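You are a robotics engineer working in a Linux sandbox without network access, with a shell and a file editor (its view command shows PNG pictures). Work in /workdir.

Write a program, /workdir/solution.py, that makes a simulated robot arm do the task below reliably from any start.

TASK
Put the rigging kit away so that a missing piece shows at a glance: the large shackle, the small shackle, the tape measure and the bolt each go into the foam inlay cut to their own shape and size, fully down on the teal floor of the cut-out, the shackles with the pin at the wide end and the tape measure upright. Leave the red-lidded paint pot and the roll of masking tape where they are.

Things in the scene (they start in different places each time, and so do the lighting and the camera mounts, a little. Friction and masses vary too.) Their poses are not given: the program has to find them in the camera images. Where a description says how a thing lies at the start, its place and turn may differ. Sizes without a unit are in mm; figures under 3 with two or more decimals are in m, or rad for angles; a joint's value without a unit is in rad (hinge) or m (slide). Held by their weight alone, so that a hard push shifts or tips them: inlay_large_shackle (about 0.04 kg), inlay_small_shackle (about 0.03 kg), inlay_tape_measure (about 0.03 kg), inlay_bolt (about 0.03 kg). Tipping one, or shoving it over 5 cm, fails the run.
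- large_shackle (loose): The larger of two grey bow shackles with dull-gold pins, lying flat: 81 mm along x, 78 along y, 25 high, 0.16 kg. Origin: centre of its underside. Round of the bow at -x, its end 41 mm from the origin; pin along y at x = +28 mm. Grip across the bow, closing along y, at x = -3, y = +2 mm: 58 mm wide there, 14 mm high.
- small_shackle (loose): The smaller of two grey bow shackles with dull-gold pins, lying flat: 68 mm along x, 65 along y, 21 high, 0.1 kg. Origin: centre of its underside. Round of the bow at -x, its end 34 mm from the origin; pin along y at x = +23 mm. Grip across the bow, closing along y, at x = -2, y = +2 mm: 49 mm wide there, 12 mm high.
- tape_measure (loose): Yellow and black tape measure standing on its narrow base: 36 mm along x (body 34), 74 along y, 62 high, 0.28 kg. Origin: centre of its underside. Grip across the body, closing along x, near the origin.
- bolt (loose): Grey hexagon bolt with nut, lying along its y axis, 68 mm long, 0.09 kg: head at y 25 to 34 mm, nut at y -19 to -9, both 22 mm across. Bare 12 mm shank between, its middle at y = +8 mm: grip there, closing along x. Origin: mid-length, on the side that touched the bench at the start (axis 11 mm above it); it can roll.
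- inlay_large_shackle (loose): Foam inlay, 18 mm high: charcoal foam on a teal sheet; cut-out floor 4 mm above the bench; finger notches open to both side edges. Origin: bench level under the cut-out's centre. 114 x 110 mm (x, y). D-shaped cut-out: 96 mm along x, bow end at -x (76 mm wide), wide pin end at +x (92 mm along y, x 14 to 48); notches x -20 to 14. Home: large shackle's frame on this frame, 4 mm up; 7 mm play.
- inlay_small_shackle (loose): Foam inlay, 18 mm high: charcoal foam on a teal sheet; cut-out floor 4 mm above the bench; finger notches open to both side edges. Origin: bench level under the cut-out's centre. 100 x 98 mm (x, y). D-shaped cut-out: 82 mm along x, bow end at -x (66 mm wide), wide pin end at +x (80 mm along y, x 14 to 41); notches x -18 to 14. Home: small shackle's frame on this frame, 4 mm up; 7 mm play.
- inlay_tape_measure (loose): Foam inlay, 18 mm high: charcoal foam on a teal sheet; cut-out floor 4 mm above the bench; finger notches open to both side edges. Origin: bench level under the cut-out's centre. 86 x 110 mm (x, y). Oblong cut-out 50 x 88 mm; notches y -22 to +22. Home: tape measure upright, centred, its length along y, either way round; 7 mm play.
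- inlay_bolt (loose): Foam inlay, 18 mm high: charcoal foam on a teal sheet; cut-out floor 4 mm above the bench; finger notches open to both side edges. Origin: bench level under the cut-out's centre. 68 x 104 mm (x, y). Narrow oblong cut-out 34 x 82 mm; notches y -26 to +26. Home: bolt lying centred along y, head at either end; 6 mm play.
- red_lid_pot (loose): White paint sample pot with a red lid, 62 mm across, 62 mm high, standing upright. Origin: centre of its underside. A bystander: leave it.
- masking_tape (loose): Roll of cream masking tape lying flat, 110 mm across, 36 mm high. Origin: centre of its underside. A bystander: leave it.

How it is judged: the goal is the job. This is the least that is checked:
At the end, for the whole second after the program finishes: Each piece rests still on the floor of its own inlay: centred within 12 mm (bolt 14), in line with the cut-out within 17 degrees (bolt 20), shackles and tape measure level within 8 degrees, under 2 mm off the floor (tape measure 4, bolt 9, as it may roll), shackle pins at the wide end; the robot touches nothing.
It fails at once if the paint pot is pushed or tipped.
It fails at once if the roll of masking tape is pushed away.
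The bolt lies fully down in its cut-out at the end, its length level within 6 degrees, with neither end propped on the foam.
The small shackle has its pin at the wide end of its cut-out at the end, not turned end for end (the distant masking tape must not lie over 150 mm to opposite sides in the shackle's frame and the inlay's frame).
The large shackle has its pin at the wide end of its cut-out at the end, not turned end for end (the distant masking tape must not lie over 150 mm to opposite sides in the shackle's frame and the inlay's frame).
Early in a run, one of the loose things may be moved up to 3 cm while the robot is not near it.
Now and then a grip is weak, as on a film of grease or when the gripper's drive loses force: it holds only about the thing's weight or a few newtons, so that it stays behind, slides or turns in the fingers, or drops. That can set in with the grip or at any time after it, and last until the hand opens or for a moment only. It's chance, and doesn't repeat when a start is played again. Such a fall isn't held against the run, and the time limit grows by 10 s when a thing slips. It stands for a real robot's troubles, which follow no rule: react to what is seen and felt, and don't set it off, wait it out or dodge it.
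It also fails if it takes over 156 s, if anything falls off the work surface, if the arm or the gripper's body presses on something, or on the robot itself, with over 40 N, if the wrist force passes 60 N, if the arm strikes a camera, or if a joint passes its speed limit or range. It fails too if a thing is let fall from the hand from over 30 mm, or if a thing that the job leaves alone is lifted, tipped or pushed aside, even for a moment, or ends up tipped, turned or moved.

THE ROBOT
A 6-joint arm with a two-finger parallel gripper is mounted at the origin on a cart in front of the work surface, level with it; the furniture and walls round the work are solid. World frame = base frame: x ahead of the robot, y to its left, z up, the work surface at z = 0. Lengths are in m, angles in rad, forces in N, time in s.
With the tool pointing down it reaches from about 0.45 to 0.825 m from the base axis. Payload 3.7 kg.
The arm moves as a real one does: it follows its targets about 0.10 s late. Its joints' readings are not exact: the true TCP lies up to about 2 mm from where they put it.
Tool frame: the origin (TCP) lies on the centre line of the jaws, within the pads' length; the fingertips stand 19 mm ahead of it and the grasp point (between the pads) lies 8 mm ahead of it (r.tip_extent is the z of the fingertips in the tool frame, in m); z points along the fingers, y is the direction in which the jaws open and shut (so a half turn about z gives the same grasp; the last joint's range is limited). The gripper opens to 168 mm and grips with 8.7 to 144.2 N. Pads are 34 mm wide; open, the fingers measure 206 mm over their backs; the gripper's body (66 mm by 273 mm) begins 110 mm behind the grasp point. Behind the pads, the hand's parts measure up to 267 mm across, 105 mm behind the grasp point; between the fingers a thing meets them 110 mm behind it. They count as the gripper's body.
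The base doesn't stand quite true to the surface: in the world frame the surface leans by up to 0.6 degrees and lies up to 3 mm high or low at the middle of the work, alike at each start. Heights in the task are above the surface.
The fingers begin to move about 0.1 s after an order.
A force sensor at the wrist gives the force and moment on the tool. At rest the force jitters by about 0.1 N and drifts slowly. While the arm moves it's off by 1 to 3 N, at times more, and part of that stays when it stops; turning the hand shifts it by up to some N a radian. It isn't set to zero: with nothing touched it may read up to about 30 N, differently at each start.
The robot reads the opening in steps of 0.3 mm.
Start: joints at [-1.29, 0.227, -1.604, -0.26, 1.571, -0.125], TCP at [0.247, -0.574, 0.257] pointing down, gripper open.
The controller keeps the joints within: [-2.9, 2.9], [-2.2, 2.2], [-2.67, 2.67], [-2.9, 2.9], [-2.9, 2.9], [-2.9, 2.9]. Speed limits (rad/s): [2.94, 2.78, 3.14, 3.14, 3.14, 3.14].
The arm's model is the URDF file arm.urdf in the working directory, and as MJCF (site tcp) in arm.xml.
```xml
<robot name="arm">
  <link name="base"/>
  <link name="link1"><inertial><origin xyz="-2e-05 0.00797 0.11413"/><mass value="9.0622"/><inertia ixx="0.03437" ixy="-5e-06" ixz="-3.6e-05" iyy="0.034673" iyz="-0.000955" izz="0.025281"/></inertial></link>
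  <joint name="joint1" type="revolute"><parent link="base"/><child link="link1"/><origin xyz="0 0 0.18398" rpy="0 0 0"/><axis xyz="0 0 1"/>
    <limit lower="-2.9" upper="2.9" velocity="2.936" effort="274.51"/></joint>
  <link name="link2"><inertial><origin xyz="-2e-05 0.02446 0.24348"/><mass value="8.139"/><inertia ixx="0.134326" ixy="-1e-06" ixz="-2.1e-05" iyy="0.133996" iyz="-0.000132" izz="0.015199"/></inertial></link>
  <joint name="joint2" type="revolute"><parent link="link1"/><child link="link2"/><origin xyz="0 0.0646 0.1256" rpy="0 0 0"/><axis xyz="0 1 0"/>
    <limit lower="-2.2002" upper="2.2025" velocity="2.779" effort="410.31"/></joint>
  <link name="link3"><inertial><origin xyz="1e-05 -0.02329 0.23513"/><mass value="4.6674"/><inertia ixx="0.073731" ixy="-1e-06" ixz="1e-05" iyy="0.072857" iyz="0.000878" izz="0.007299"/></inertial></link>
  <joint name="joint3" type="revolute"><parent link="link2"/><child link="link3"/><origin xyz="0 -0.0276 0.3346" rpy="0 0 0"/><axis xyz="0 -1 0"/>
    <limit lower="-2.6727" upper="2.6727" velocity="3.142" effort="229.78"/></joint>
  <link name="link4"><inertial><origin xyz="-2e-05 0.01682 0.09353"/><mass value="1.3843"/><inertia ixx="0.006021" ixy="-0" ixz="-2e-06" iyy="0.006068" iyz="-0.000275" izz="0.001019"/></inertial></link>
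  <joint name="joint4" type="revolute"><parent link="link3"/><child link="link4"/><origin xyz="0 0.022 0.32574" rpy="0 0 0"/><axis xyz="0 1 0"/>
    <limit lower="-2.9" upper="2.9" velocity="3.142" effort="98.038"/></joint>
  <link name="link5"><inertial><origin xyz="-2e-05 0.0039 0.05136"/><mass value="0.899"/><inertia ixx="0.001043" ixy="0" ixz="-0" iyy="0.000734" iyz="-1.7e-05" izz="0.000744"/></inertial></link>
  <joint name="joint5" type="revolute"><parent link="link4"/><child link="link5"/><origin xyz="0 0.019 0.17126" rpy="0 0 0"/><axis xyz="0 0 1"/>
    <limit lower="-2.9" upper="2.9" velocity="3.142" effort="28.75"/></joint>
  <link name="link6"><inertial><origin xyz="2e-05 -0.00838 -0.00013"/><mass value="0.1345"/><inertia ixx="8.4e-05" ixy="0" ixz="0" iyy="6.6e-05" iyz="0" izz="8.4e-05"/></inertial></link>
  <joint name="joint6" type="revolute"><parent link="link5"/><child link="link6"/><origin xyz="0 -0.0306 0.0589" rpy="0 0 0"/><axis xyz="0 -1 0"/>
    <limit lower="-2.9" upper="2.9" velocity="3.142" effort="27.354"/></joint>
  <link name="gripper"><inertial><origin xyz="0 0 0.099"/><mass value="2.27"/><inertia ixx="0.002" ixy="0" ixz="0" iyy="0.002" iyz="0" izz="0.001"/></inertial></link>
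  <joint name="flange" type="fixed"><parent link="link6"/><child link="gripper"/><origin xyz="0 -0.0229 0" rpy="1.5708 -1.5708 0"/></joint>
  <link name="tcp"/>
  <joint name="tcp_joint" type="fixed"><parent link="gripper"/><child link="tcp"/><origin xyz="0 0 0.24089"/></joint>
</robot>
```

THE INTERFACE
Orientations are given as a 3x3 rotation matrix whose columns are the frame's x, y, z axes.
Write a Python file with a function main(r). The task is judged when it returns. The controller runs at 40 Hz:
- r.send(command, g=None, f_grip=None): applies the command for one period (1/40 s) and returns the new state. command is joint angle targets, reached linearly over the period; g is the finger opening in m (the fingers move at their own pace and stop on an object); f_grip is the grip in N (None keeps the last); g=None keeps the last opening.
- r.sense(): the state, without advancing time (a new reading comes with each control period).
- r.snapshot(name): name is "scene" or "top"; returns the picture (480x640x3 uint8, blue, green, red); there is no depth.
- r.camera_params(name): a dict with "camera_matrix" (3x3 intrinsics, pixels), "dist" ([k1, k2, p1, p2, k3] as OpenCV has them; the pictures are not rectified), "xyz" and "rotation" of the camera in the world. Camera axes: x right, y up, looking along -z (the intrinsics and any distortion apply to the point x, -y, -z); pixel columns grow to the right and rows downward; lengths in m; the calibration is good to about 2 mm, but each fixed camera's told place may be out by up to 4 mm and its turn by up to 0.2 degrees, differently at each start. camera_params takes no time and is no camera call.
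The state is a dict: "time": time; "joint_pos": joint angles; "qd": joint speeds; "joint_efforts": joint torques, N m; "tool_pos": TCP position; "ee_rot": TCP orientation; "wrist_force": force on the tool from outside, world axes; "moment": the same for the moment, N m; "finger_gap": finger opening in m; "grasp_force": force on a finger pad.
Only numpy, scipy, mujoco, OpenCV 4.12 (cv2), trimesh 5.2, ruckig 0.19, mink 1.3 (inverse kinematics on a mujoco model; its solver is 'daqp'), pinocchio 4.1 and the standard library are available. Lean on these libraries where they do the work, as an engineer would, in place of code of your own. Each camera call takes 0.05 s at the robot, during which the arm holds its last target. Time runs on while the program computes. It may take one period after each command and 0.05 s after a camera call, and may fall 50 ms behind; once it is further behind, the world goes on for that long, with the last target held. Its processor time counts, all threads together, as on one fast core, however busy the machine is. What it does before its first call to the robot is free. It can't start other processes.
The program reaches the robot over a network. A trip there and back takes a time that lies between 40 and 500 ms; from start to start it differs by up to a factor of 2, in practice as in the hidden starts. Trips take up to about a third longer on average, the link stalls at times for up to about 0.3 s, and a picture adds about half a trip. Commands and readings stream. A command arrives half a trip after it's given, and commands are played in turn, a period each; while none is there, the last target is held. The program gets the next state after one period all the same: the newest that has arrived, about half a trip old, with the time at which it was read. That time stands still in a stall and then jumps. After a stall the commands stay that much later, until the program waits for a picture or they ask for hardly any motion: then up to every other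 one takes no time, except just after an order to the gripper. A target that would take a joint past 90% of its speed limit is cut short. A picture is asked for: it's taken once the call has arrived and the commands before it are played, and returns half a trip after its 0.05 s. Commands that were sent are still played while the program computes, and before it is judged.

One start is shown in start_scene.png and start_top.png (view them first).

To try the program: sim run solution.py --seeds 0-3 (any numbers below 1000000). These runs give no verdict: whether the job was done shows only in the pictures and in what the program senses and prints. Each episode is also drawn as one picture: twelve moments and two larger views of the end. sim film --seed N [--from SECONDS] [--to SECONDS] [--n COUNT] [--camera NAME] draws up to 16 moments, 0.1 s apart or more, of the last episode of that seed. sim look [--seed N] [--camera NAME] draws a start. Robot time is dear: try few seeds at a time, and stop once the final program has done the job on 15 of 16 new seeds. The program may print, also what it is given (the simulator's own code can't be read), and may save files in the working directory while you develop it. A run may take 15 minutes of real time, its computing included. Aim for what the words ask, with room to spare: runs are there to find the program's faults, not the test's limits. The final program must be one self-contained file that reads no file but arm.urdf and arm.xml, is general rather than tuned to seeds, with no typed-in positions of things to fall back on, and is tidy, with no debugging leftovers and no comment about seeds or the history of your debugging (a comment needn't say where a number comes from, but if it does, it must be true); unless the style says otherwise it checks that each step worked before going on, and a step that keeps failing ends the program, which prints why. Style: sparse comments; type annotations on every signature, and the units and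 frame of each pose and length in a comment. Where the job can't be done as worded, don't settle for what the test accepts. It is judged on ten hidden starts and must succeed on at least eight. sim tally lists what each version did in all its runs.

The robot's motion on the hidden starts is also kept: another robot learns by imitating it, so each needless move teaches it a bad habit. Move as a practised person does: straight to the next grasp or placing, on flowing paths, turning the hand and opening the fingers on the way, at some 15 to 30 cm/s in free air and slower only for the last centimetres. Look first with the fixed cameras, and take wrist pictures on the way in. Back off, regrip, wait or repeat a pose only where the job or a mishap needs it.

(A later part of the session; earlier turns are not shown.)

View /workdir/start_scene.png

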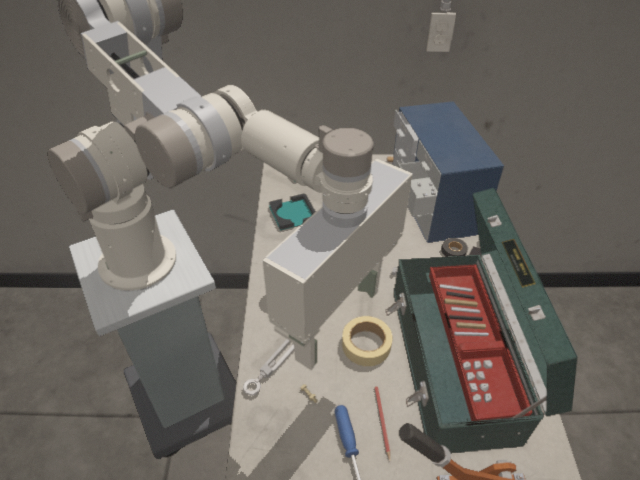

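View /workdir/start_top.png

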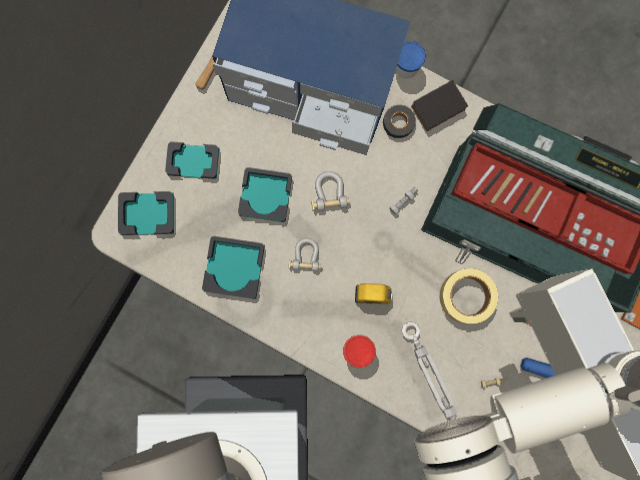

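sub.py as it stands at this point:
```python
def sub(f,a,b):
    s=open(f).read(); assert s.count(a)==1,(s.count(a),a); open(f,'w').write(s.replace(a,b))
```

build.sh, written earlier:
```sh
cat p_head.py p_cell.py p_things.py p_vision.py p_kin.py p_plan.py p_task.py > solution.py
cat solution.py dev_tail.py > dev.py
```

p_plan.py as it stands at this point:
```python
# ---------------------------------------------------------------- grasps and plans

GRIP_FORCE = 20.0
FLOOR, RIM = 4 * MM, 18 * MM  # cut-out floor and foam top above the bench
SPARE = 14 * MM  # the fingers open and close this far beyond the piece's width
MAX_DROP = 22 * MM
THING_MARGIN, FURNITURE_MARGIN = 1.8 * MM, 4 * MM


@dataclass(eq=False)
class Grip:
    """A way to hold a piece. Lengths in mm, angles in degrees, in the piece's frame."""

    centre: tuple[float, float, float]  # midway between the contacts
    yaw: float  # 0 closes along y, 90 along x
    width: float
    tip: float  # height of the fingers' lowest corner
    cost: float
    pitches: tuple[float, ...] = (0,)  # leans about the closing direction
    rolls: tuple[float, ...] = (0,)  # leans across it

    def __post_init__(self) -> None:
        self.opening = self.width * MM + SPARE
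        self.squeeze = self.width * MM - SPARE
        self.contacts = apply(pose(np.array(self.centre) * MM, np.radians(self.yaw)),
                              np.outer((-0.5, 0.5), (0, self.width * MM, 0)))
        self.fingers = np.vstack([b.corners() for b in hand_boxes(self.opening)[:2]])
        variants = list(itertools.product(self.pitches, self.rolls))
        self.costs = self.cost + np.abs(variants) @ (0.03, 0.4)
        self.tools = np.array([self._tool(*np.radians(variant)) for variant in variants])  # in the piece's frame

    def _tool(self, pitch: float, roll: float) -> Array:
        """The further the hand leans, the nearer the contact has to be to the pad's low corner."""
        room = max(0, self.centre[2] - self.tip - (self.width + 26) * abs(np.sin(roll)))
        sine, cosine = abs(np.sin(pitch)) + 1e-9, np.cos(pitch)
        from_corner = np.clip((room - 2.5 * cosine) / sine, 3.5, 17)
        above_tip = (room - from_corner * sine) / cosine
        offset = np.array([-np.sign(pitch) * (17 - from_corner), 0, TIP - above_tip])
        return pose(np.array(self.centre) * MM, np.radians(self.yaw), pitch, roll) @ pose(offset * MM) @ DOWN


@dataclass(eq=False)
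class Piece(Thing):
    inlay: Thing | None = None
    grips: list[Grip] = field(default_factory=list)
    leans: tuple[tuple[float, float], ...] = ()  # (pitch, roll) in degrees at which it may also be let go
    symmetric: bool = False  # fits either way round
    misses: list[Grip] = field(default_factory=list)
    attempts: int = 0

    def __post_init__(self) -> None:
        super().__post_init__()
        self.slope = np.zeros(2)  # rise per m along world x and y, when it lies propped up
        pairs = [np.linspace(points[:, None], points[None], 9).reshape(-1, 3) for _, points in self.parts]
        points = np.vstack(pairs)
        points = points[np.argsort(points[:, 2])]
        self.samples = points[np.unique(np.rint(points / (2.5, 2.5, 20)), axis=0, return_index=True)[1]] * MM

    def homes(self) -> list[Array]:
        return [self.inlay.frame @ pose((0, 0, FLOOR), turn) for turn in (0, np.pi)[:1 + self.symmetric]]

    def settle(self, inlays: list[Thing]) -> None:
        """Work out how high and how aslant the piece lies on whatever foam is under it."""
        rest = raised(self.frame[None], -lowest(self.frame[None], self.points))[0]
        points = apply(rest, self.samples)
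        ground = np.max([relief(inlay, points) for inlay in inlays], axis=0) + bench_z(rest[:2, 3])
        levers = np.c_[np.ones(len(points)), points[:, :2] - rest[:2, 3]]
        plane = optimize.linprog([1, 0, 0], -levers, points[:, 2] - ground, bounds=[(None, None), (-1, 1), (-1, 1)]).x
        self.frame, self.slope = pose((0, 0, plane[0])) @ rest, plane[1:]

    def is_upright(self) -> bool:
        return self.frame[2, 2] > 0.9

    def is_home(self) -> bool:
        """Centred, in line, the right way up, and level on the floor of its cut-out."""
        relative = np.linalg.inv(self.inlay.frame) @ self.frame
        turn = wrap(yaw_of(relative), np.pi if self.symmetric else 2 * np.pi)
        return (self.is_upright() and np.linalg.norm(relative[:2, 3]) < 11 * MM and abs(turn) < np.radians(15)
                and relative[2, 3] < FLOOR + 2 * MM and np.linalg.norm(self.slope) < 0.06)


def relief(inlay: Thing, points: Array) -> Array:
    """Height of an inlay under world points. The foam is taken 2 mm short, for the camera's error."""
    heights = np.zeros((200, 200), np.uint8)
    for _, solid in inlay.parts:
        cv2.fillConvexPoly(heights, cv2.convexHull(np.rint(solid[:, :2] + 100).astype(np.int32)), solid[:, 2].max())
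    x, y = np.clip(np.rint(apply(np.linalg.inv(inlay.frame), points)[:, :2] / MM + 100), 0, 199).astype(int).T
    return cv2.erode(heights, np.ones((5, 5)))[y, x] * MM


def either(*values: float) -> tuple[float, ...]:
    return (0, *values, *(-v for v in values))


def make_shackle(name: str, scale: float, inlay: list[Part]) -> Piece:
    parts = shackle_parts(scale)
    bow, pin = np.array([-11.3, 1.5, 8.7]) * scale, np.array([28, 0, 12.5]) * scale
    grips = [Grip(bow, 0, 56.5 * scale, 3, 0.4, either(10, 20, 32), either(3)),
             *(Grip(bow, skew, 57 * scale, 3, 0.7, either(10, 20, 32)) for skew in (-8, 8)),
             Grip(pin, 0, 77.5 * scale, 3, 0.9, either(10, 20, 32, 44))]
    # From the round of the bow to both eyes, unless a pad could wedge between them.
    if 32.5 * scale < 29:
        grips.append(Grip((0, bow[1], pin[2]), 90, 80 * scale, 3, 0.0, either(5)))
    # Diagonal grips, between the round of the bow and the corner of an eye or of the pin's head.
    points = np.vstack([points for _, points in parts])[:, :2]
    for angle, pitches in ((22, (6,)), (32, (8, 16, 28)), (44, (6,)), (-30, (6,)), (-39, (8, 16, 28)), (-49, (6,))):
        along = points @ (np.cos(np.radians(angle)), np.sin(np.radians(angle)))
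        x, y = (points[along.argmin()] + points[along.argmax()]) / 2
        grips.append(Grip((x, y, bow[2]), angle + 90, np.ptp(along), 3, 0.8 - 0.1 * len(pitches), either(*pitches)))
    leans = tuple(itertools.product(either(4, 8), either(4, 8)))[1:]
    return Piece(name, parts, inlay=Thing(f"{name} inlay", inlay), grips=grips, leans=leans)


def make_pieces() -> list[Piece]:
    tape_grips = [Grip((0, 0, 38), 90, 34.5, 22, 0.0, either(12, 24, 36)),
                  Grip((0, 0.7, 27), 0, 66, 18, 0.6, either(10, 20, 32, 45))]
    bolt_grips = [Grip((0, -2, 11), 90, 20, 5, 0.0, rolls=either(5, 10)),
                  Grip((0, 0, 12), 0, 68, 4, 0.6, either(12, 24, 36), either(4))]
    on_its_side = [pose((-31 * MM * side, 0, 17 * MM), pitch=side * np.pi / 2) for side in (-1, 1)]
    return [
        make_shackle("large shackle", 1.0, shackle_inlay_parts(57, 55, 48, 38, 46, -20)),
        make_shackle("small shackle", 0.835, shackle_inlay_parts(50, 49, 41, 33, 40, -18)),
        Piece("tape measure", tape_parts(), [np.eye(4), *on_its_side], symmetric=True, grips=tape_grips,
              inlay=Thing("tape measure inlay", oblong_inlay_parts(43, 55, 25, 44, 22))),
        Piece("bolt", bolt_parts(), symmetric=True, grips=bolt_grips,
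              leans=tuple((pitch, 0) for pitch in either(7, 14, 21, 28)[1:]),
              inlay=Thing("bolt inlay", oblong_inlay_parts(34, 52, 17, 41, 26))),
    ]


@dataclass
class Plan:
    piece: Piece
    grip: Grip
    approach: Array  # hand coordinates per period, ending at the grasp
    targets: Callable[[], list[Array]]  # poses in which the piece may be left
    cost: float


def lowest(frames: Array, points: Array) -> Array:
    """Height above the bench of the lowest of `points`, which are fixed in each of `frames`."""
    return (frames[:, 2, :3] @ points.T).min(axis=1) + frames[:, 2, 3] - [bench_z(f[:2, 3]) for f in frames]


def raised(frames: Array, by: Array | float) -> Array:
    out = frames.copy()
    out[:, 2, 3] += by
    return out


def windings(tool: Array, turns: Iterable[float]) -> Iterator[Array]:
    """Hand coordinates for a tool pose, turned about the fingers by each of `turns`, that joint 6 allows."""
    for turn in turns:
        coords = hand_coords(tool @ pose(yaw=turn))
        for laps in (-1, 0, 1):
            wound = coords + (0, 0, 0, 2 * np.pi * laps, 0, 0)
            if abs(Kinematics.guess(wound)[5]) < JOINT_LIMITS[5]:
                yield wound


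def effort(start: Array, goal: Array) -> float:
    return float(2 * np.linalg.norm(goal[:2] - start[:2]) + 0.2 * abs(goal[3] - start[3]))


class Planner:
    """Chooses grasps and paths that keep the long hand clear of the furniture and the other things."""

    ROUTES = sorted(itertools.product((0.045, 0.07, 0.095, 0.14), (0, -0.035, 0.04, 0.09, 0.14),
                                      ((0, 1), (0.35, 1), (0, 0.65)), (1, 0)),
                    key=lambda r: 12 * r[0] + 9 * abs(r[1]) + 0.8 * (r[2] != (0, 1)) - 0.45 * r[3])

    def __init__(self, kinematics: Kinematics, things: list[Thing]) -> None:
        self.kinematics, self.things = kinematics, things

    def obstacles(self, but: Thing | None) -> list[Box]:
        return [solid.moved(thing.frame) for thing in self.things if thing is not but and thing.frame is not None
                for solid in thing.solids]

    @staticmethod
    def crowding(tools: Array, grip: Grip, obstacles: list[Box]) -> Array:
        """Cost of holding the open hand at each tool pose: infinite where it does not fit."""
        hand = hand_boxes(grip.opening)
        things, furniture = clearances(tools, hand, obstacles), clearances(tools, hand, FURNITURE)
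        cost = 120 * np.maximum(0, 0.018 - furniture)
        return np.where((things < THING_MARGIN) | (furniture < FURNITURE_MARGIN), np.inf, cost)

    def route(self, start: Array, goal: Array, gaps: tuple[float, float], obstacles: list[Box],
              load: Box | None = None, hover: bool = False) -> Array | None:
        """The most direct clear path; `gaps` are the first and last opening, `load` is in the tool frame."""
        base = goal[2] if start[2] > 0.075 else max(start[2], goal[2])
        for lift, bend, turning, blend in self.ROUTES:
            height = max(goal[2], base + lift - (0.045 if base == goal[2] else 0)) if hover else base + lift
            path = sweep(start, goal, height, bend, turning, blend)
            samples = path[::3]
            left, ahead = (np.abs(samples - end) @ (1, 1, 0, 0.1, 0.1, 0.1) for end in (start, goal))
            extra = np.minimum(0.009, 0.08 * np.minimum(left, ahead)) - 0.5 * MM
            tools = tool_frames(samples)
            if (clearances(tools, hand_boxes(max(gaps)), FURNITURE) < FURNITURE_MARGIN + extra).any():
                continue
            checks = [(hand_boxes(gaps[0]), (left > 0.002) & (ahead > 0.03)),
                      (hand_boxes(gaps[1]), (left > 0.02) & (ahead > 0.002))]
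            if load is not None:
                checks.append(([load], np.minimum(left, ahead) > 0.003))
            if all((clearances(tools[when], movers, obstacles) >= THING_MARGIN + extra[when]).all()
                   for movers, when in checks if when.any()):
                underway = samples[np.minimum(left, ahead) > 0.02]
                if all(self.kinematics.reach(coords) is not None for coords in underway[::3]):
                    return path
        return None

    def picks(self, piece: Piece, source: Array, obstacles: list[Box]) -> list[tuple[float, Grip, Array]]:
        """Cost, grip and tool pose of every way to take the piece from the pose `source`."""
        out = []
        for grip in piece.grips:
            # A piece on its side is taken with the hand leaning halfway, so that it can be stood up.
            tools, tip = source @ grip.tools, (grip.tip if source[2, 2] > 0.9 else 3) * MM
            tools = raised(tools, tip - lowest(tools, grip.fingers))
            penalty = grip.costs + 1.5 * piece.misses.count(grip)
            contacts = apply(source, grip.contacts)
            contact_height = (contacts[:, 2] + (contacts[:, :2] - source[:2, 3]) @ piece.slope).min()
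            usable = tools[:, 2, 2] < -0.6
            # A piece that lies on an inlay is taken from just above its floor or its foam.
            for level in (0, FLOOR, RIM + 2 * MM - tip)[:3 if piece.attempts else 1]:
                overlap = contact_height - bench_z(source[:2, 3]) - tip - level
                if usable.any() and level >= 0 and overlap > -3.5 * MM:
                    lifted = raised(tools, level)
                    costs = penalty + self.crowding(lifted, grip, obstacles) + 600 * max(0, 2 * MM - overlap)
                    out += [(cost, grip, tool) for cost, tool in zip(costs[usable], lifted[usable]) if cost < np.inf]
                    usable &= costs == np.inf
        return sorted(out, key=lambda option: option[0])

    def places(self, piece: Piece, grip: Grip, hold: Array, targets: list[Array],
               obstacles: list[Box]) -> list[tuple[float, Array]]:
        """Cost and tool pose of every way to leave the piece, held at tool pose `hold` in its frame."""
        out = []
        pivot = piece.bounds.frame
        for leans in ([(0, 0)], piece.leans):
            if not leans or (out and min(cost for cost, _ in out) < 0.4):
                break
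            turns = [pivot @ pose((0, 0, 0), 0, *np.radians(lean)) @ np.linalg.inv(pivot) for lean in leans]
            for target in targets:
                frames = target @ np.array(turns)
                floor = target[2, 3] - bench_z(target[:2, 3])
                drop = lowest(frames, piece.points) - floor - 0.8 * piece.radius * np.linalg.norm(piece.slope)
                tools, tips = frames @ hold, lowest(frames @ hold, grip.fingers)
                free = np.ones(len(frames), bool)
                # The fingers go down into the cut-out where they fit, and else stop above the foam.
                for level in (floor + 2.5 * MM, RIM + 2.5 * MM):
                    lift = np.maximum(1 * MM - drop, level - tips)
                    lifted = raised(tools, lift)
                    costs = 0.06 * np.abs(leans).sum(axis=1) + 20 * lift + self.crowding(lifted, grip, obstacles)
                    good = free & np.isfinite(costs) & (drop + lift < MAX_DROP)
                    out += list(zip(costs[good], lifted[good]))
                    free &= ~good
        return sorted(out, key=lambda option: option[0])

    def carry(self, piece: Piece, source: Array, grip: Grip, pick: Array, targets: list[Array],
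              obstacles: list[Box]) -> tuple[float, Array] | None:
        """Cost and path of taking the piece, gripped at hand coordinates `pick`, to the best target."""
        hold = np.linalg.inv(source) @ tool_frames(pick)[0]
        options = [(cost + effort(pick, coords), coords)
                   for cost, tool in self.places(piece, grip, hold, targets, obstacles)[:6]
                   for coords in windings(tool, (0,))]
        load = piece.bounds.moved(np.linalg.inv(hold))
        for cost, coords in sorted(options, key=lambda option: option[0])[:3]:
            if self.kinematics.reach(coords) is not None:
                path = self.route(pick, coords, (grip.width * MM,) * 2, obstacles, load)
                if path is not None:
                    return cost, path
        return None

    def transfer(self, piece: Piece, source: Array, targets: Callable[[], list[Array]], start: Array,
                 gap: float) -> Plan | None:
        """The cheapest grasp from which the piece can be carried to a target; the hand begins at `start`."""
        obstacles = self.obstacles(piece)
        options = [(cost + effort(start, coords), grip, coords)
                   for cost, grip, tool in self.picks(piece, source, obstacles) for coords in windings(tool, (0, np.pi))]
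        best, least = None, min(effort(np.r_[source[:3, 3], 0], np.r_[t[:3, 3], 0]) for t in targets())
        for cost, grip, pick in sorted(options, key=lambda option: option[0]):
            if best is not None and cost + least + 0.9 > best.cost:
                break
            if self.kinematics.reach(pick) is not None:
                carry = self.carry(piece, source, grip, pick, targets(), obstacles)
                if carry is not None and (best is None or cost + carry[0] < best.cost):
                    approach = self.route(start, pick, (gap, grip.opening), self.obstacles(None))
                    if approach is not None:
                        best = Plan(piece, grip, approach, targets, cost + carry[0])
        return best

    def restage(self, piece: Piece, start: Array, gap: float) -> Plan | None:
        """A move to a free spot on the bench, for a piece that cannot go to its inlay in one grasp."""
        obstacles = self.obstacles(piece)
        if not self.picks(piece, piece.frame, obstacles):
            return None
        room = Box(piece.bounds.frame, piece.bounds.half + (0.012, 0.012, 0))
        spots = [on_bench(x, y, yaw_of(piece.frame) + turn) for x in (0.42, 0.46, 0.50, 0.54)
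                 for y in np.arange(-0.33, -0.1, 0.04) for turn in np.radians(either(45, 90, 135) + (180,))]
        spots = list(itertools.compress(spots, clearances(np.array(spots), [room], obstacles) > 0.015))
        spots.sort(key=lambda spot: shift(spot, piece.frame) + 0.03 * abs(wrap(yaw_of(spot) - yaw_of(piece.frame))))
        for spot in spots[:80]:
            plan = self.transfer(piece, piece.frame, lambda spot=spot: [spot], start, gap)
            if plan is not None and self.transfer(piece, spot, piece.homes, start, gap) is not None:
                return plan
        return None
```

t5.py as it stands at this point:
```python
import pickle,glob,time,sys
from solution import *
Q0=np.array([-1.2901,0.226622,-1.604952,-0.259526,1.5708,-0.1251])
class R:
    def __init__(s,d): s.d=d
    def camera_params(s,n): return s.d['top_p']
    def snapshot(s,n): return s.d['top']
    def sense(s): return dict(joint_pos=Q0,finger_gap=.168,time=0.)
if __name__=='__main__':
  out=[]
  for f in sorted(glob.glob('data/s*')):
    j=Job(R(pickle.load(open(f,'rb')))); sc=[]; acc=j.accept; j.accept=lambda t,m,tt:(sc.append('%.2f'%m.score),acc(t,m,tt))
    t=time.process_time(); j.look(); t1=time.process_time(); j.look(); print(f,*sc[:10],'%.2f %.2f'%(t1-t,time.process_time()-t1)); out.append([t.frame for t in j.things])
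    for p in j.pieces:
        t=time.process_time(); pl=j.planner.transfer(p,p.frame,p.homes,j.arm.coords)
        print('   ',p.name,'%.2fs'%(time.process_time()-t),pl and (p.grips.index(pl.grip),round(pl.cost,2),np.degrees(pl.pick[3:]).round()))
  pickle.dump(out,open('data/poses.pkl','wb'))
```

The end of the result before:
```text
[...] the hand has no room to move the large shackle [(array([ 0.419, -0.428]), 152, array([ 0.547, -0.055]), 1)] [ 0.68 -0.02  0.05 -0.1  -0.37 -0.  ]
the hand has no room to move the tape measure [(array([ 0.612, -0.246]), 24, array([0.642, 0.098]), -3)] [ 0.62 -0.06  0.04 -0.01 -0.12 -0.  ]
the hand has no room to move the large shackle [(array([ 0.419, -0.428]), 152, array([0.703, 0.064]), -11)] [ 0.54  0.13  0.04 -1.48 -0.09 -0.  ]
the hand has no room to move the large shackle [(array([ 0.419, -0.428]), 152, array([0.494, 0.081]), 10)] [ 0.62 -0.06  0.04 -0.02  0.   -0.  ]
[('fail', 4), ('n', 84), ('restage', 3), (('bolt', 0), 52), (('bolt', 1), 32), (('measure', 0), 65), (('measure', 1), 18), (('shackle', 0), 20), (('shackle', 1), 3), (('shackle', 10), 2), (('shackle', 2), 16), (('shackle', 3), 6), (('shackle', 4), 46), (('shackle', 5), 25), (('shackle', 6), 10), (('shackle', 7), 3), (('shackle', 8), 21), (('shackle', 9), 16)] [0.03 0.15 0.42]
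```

```bash
cd /workdir; python - <<'E'
from sub import sub
sub('p_plan.py','optimize.linprog([1, 0, 0], -levers, points[:, 2] - ground, bounds=[(None, None), (-1, 1), (-1, 1)]).x','''optimize.linprog(levers.mean(axis=0), -levers, points[:, 2] - ground,
                                 bounds=[(None, None), (-0.5, 0.5), (-0.5, 0.5)]).x''')
s=open('t5.py').read().replace("lambda t,m,tt:(sc.append('%.2f'%m.score),acc(t,m,tt))","lambda t,m,*a:(sc.append('%.2f'%m.score),acc(t,m,*a))[1]").replace("p.homes,j.arm.coords)","p.homes,j.arm.coords,.168)"); open('t5.py','w').write(s)
E
sh build.sh; python t5.py 2>&1 | grep -v '^   ' | cut -c1-150; (sim run exp_tape.py --seeds 6-7; sim run exp_askew.py --seeds 8-10) | grep -v drawn | cut -c1-220
```

```text
data/s0_975.pkl 0.94 0.94 0.91 0.92 0.99 0.89 0.95 0.93 0.93 0.92 0.27 0.04
Traceback (most recent call last):
  File "/workdir/t5.py", line 16, in <module>
AttributeError: 'Plan' object has no attribute 'pick'. Did you mean: 'piece'?
seed 6: ran (79.25 s, 3.09 s of it while the program computed)
  peaks (forces smoothed over 0.04 s; joint_speed as a share of its limit): {'wrist_N': 6.53, 'joint_speed': 0.72}
  printed:
      look 5.0  [large shackle inlay moved [-17.6  -9.8]]
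    6.1 tape measure grip 0 at [ 0.378 -0.306] [-161.   45.    0.] RESTAGE gyaw 0
          gap [65.7 65.7]/66.0 mintip 3.8 endtip 3.8 F 6 lean [-45.  -0.]
    laid at [ 0.446 -0.233  0.018]
      look 17.4  [tape measure moved [2.1 0.4]]
    [[-0.    0.54 -0.84  0.45]
     [-0.   -0.84 -0.54 -0.23]
     [-1.    0.    0.    0.02]
     [ 0.    0.    0.    1.  ]]
    18.1 bolt grip 0 at [ 0.471 -0.172] [-36.   0.   0.]  gyaw 90
          gap [18.5 18.5]/20.0 mintip 5.3 endtip 10.5 F 4 lean [ 0. -0.]
    23.6 small shackle grip 0 at [ 0.565 -0.196] [-181.    0.   -0.]  gyaw 0
      look 26.4  [bolt moved [5.1 2.5]]
          gap [46.9 46.9]/47.2 mintip 3.2 endtip 21.1 F 4 lean [ 0. -0.]
    30.8 bolt grip 0 at [0.498 0.113] [-86.   0.   0.]  gyaw 90
      look 33.0  [small shackle moved [0.9 1.6]]
          gap [19.9 19.9]/20.0 mintip 9.5 endtip 18.1 F 7 lean [ 0. -0.]
    35.7 large shackle grip 8 at [ 0.556 -0.302] [-143.    0.   -0.]  gyaw 51
      look 39.1  [bolt moved [ 0.4 -1.1]]
          gap [91.9 91.9]/93.6 mintip 3.3 endtip 21.0 F 5 lean [ 0. -0.]
    43.8 bolt grip 0 at [0.494 0.108] [97.  0. -0.]  gyaw 90
      look 45.7  [large shackle moved [0.8 0.8]]
          gap [19.9 19.9]/20.0 mintip 9.4 endtip 18.1 F 6 lean [ 0. -0.]
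    48.5 tape measure grip 1 at [ 0.448 -0.234] [ 32. -45.  -0.] RESTAGE gyaw 0
      look 51.6  [bolt moved [ 0.6 -0.5]]
          gap [66. 66.]/66.0 mintip 3.4 endtip 21.0 F 6 lean [45.  0.]
    56.7 bolt grip 0 at [0.494 0.109] [97.  0. -0.]  gyaw 90
      look 59.9  [tape measure moved [-1.5 -1.2]]
          gap [19.9 19.9]/20.0 mintip 9.4 endtip 18.1 F 5 lean [ 0. -0.]
    62.6 tape measure grip 1 at [ 0.418 -0.251] [31. 10.  0.]  gyaw 0
      look 65.8  [bolt moved [0.6 0.2]]
          gap [66.2 66.2]/66.0 mintip 17.7 endtip 23.7 F 7 lean [10.  0.]
    70.7 bolt grip 0 at [0.494 0.11 ] [-83.   0.   0.]  gyaw 90
      look 73.1  [tape measure moved [1.8 0.6]]
          gap [19.9 19.9]/20.0 mintip 9.4 endtip 18.1 F 6 lean [ 0. -0.]
      look 77.3  [bolt moved [ 0.4 -0.5]]
    77.8 bolt grip 0 at [0.494 0.109] [-83.   0.   0.]  gyaw 90
    STOPPED the bolt is still not in its inlay after 5 attempts
       large [0.8 0.8] -1.7   small [0.8 1.9] 2.5   tape  [1.8 0.3] 0.4   bolt [ 0.4 -0.6] 0.4  id 0.31985
seed 7: ran (58.46 s, 3.17 s of it while the program computed)
  peaks (forces smoothed over 0.04 s; joint_speed as a share of its limit): {'wrist_N': 6.98, 'joint_speed': 0.78}
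  printed:
      look 4.6  [bolt inlay moved [22.8  7.9]]
    5.0 tape measure grip 0 at [ 0.399 -0.178] [-156.  -45.   -0.] RESTAGE gyaw 0
          gap [66. 66.]/66.0 mintip 3.8 endtip 3.8 F 6 lean [45.  0.]
    laid at [ 0.446 -0.178  0.018]
      look 14.9  [tape measure moved [2.1 2.3]]
    [[-0.    0.9   0.43  0.45]
     [-0.   -0.43  0.9  -0.18]
     [ 1.    0.    0.    0.02]
     [ 0.    0.    0.    1.  ]]
    15.5 bolt grip 1 at [ 0.501 -0.257] [-8.  0. -0.]  gyaw 0
          gap [68.2 68.2]/68.0 mintip 4.4 endtip 21.0 F 5 lean [-14.  -0.]
    20.6 small shackle grip 4 at [ 0.437 -0.315] [81.  0.  0.]  gyaw 90
      look 23.4  [bolt moved [-6.1 -2.2]]
          gap [66. 66.]/66.8 mintip 3.3 endtip 21.0 F 5 lean [ 0. -0.]
    28.0 tape measure grip 1 at [ 0.448 -0.176] [-115.  -45.   -0.] RESTAGE gyaw 0
      look 30.7  [small shackle moved [ 1.8 -1.1]]
          gap [65.7 65.7]/66.0 mintip 3.3 endtip 19.5 F 6 lean [45. -0.]
      look 37.7  [tape measure moved [ 0.4 -2.6]]
    38.1 tape measure grip 0 at [ 0.46  -0.173] [-26.   0.  -0.]  gyaw 90
          gap [34.2 34.2]/34.5 mintip 22.4 endtip 27.3 F 7 lean [ 0. -0.]
    44.1 large shackle grip 3 at [ 0.612 -0.248] [-29. -10.  -0.] RESTAGE gyaw 0
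      look 47.3  [tape measure moved [1.6 3.7]]
          gap [77.8 77.8]/77.5 mintip 3.5 endtip 4.5 F 4 lean [-10.  -0.]
      look 50.9  [large shackle moved [0.9 0.7]]
    51.3 large shackle grip 8 at [ 0.541 -0.249] [21.  0.  0.]  gyaw 51
          gap [91.9 91.9]/93.6 mintip 3.3 endtip 21.1 F 5 lean [ 0. -0.]
    STOPPED the hand has no room to move the bolt
       large [-0. -0.] 0.0   small [ 2.4 -1.2] 3.1   tape  [1.7 4.2] -3.6   bolt [-3.8 -1.7] -2.0  id 0.33756
2 run
seed 8: ran (61.51 s, 2.49 s of it while the program computed)
  peaks (forces smoothed over 0.04 s; joint_speed as a share of its limit): {'wrist_N': 6.85, 'joint_speed': 0.76}
  printed:
      look 1.5  [large shackle inlay moved [17.4  5.3]]
    4.9 large shackle grip 5 at [ 0.484 -0.298] [-70.   0.  -0.] RESTAGE gyaw 122
          gap [86.9 86.9]/89.5 mintip 3.4 endtip 22.3 F 4 lean [ 0. -0.]
      look 12.7  [large shackle moved [ -4.4 -11.8]]
    left large shackle [0.005 0.004] True [0. 0.] 0.0053
    13.1 small shackle grip 9 at [ 0.388 -0.364] [0. 0. 0.] RESTAGE gyaw 51
          gap [76.2 76.2]/78.2 mintip 3.4 endtip 22.6 F 7 lean [ 0. -0.]
      look 22.3  [small shackle moved [-12.4   4.2]]
    left small shackle [0.005 0.009] True [ 0. -0.] 0.0047
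    22.7 bolt grip 0 at [ 0.512 -0.191] [-63.   0.   0.]  gyaw 90
          gap [18.5 18.5]/20.0 mintip 5.3 endtip 10.6 F 8 lean [ 0. -0.]
    28.2 tape measure grip 1 at [ 0.392 -0.193] [-159.  -20.    0.]  gyaw 0
      look 31.4  [bolt moved [5.7 1. ]]
          gap [66. 66.]/66.0 mintip 10.3 endtip 23.5 F 8 lean [-20.  -0.]
    35.3 bolt grip 0 at [0.621 0.121] [-92.   0.   0.]  gyaw 90
      look 37.7  [tape measure moved [1.8 1.1]]
          gap [19.9 19.9]/20.0 mintip 9.4 endtip 18.0 F 4 lean [ 0. -0.]
      look 41.7  [bolt moved [ 0.2 -0.6]]
    42.0 bolt grip 0 at [0.616 0.12 ] [-90.   0.   0.]  gyaw 90
          gap [19.9 19.9]/20.0 mintip 9.4 endtip 18.0 F 4 lean [ 0. -0.]
      look 47.7  [bolt moved [ 0.3 -0.2]]
    48.0 bolt grip 0 at [0.616 0.12 ] [-91.   0.   0.]  gyaw 90
          gap [19.9 19.9]/20.0 mintip 9.4 endtip 18.0 F 4 lean [0. 0.]
      look 53.7  [bolt moved [0.3 0. ]]
    54.0 bolt grip 0 at [0.616 0.12 ] [-91.   0.   0.]  gyaw 90
          gap [19.9 19.9]/20.0 mintip 9.4 endtip 18.1 F 3 lean [ 0. -0.]
      look 59.8  [bolt moved [ 0.3 -0. ]]
    60.1 bolt grip 0 at [0.616 0.12 ] [-91.   0.   0.]  gyaw 90
    STOPPED the bolt is still not in its inlay after 5 attempts
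       large [4.8 4. ] 1.1   small [4.9 9.5] -2.4   tape  [2.1 1.3] -2.2   bolt [ 0.2 -0.1] 0.3  id 0.31014
seed 9: ran (48.66 s, 1.7 s of it while the program computed)
  peaks (forces smoothed over 0.04 s; joint_speed as a share of its limit): {'wrist_N': 7.98, 'joint_speed': 0.79}
  printed:
      look 1.6  [large shackle inlay moved [-3.5 -1. ]] [small shackle inlay moved [-3.7 -1.1]] [tape measure inlay moved [-3.7 -0.9]] [bolt inlay moved [-3.7 -0.8]] [masking tape moved [-3.9 -0.9]] [paint pot moved [-4.
    5.3 large shackle grip 0 at [ 0.551 -0.193] [-161.   10.   -0.] RESTAGE gyaw 0
          gap [56. 56.]/56.5 mintip 3.3 endtip 22.6 F 5 lean [10. -0.]
      look 14.6  [large shackle moved [2.9 2.7]]
    left large shackle [-0.01  -0.009] False [-0.18 -0.05] 0.0101
    15.2 small shackle grip 4 at [ 0.471 -0.273] [102.   0.   0.] RESTAGE gyaw 90
          gap [66. 66.]/66.8 mintip 3.4 endtip 22.7 F 6 lean [ 0. -0.]
      look 23.8  [small shackle moved [2. 1.]]
    left small shackle [-0.014  0.011] False [-0.27  0.12] 0.0128
    24.3 large shackle grip 0 at [0.506 0.111] [16.  0. -0.]  gyaw 0
          gap [56. 56.]/56.5 mintip 20.3 endtip 24.7 F 4 lean [ 0. -0.]
    29.6 bolt grip 0 at [ 0.385 -0.203] [-65.   0.   0.]  gyaw 90
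      look 32.6  [large shackle inlay moved [-1.7 -1.1]] [large shackle moved [-3.9  0.4]]
          gap [18.5 18.5]/20.0 mintip 5.3 endtip 10.5 F 4 lean [ 0. -0.]
    35.5 tape measure grip 1 at [ 0.39  -0.314] [-6.  0. -0.]  gyaw 0
      look 38.2  [bolt moved [5.6 1.3]]
          gap [66.2 66.2]/66.0 mintip 10.0 endtip 23.7 F 8 lean [ 0. -0.]
    42.2 bolt grip 0 at [ 0.452 -0.036] [-85.   0.   0.]  gyaw 90
      look 44.4  [tape measure moved [0.  0.3]]
          gap [19.9 19.9]/20.0 mintip 9.5 endtip 17.4 F 7 lean [ 0. -0.]
    STOPPED the hand has no room to move the small shackle
       large [-2.2  2.2] 1.9   small [-13.5  10.6] -34.2   tape  [-0.3 -0.6] -0.2   bolt [0. 0.] -0.0  id 0.30753
seed 10: ran (41.29 s, 1.23 s of it while the program computed)
  peaks (forces smoothed over 0.04 s; joint_speed as a share of its limit): {'wrist_N': 7.72, 'joint_speed': 0.75}
  printed:
      look 4.7  [bolt inlay moved [-13.9   9.8]]
    5.1 small shackle grip 0 at [ 0.59  -0.217] [-16.   0.   0.] RESTAGE gyaw 0
          gap [46.6 46.6]/47.2 mintip 3.5 endtip 22.6 F 5 lean [ 0. -0.]
      look 13.2  [small shackle moved [-1.9 -2.8]]
    left small shackle [0.008 0.012] False [0.07 0.13] 0.008
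    13.8 bolt grip 0 at [ 0.364 -0.314] [-73.   0.   0.] RESTAGE gyaw 90
          gap [18.5 18.5]/20.0 mintip 5.3 endtip 21.1 F 4 lean [ 0. 14.]
      look 21.2  [bolt moved [17.3 -1.1]]
    left bolt [ 0.003 -0.01 ] False [ 0.24 -0.16] 0.009
    21.7 small shackle grip 0 at [ 0.488 -0.028] [-167.  -32.   -3.]  gyaw 0
          gap [46.4 46.4]/47.2 mintip 7.2 endtip 20.8 F 3 lean [-32.  -3.]
    26.1 large shackle grip 8 at [ 0.388 -0.181] [-109.   -0.   -0.]  gyaw 51
      look 28.4  [small shackle inlay moved [-1.7  2.1]] [small shackle moved [-0.8  4.4]]
          gap [91.9 91.9]/93.6 mintip 3.6 endtip 21.0 F 8 lean [-0. -0.]
    32.3 tape measure grip 0 at [ 0.507 -0.3  ] [125.  12.  -0.]  gyaw 90
      look 35.7  [large shackle moved [0.8 2.3]]
          gap [34.8 34.8]/34.5 mintip 20.8 endtip 27.6 F 6 lean [12. -0.]
    STOPPED the hand has no room to move the bolt
       large [0.2 3. ] -0.2   small [1.4 2.1] -2.5   tape  [-0.   0.1] -0.0   bolt [  3.1 -10.1] -23.8  id 0.32363
3 run
```

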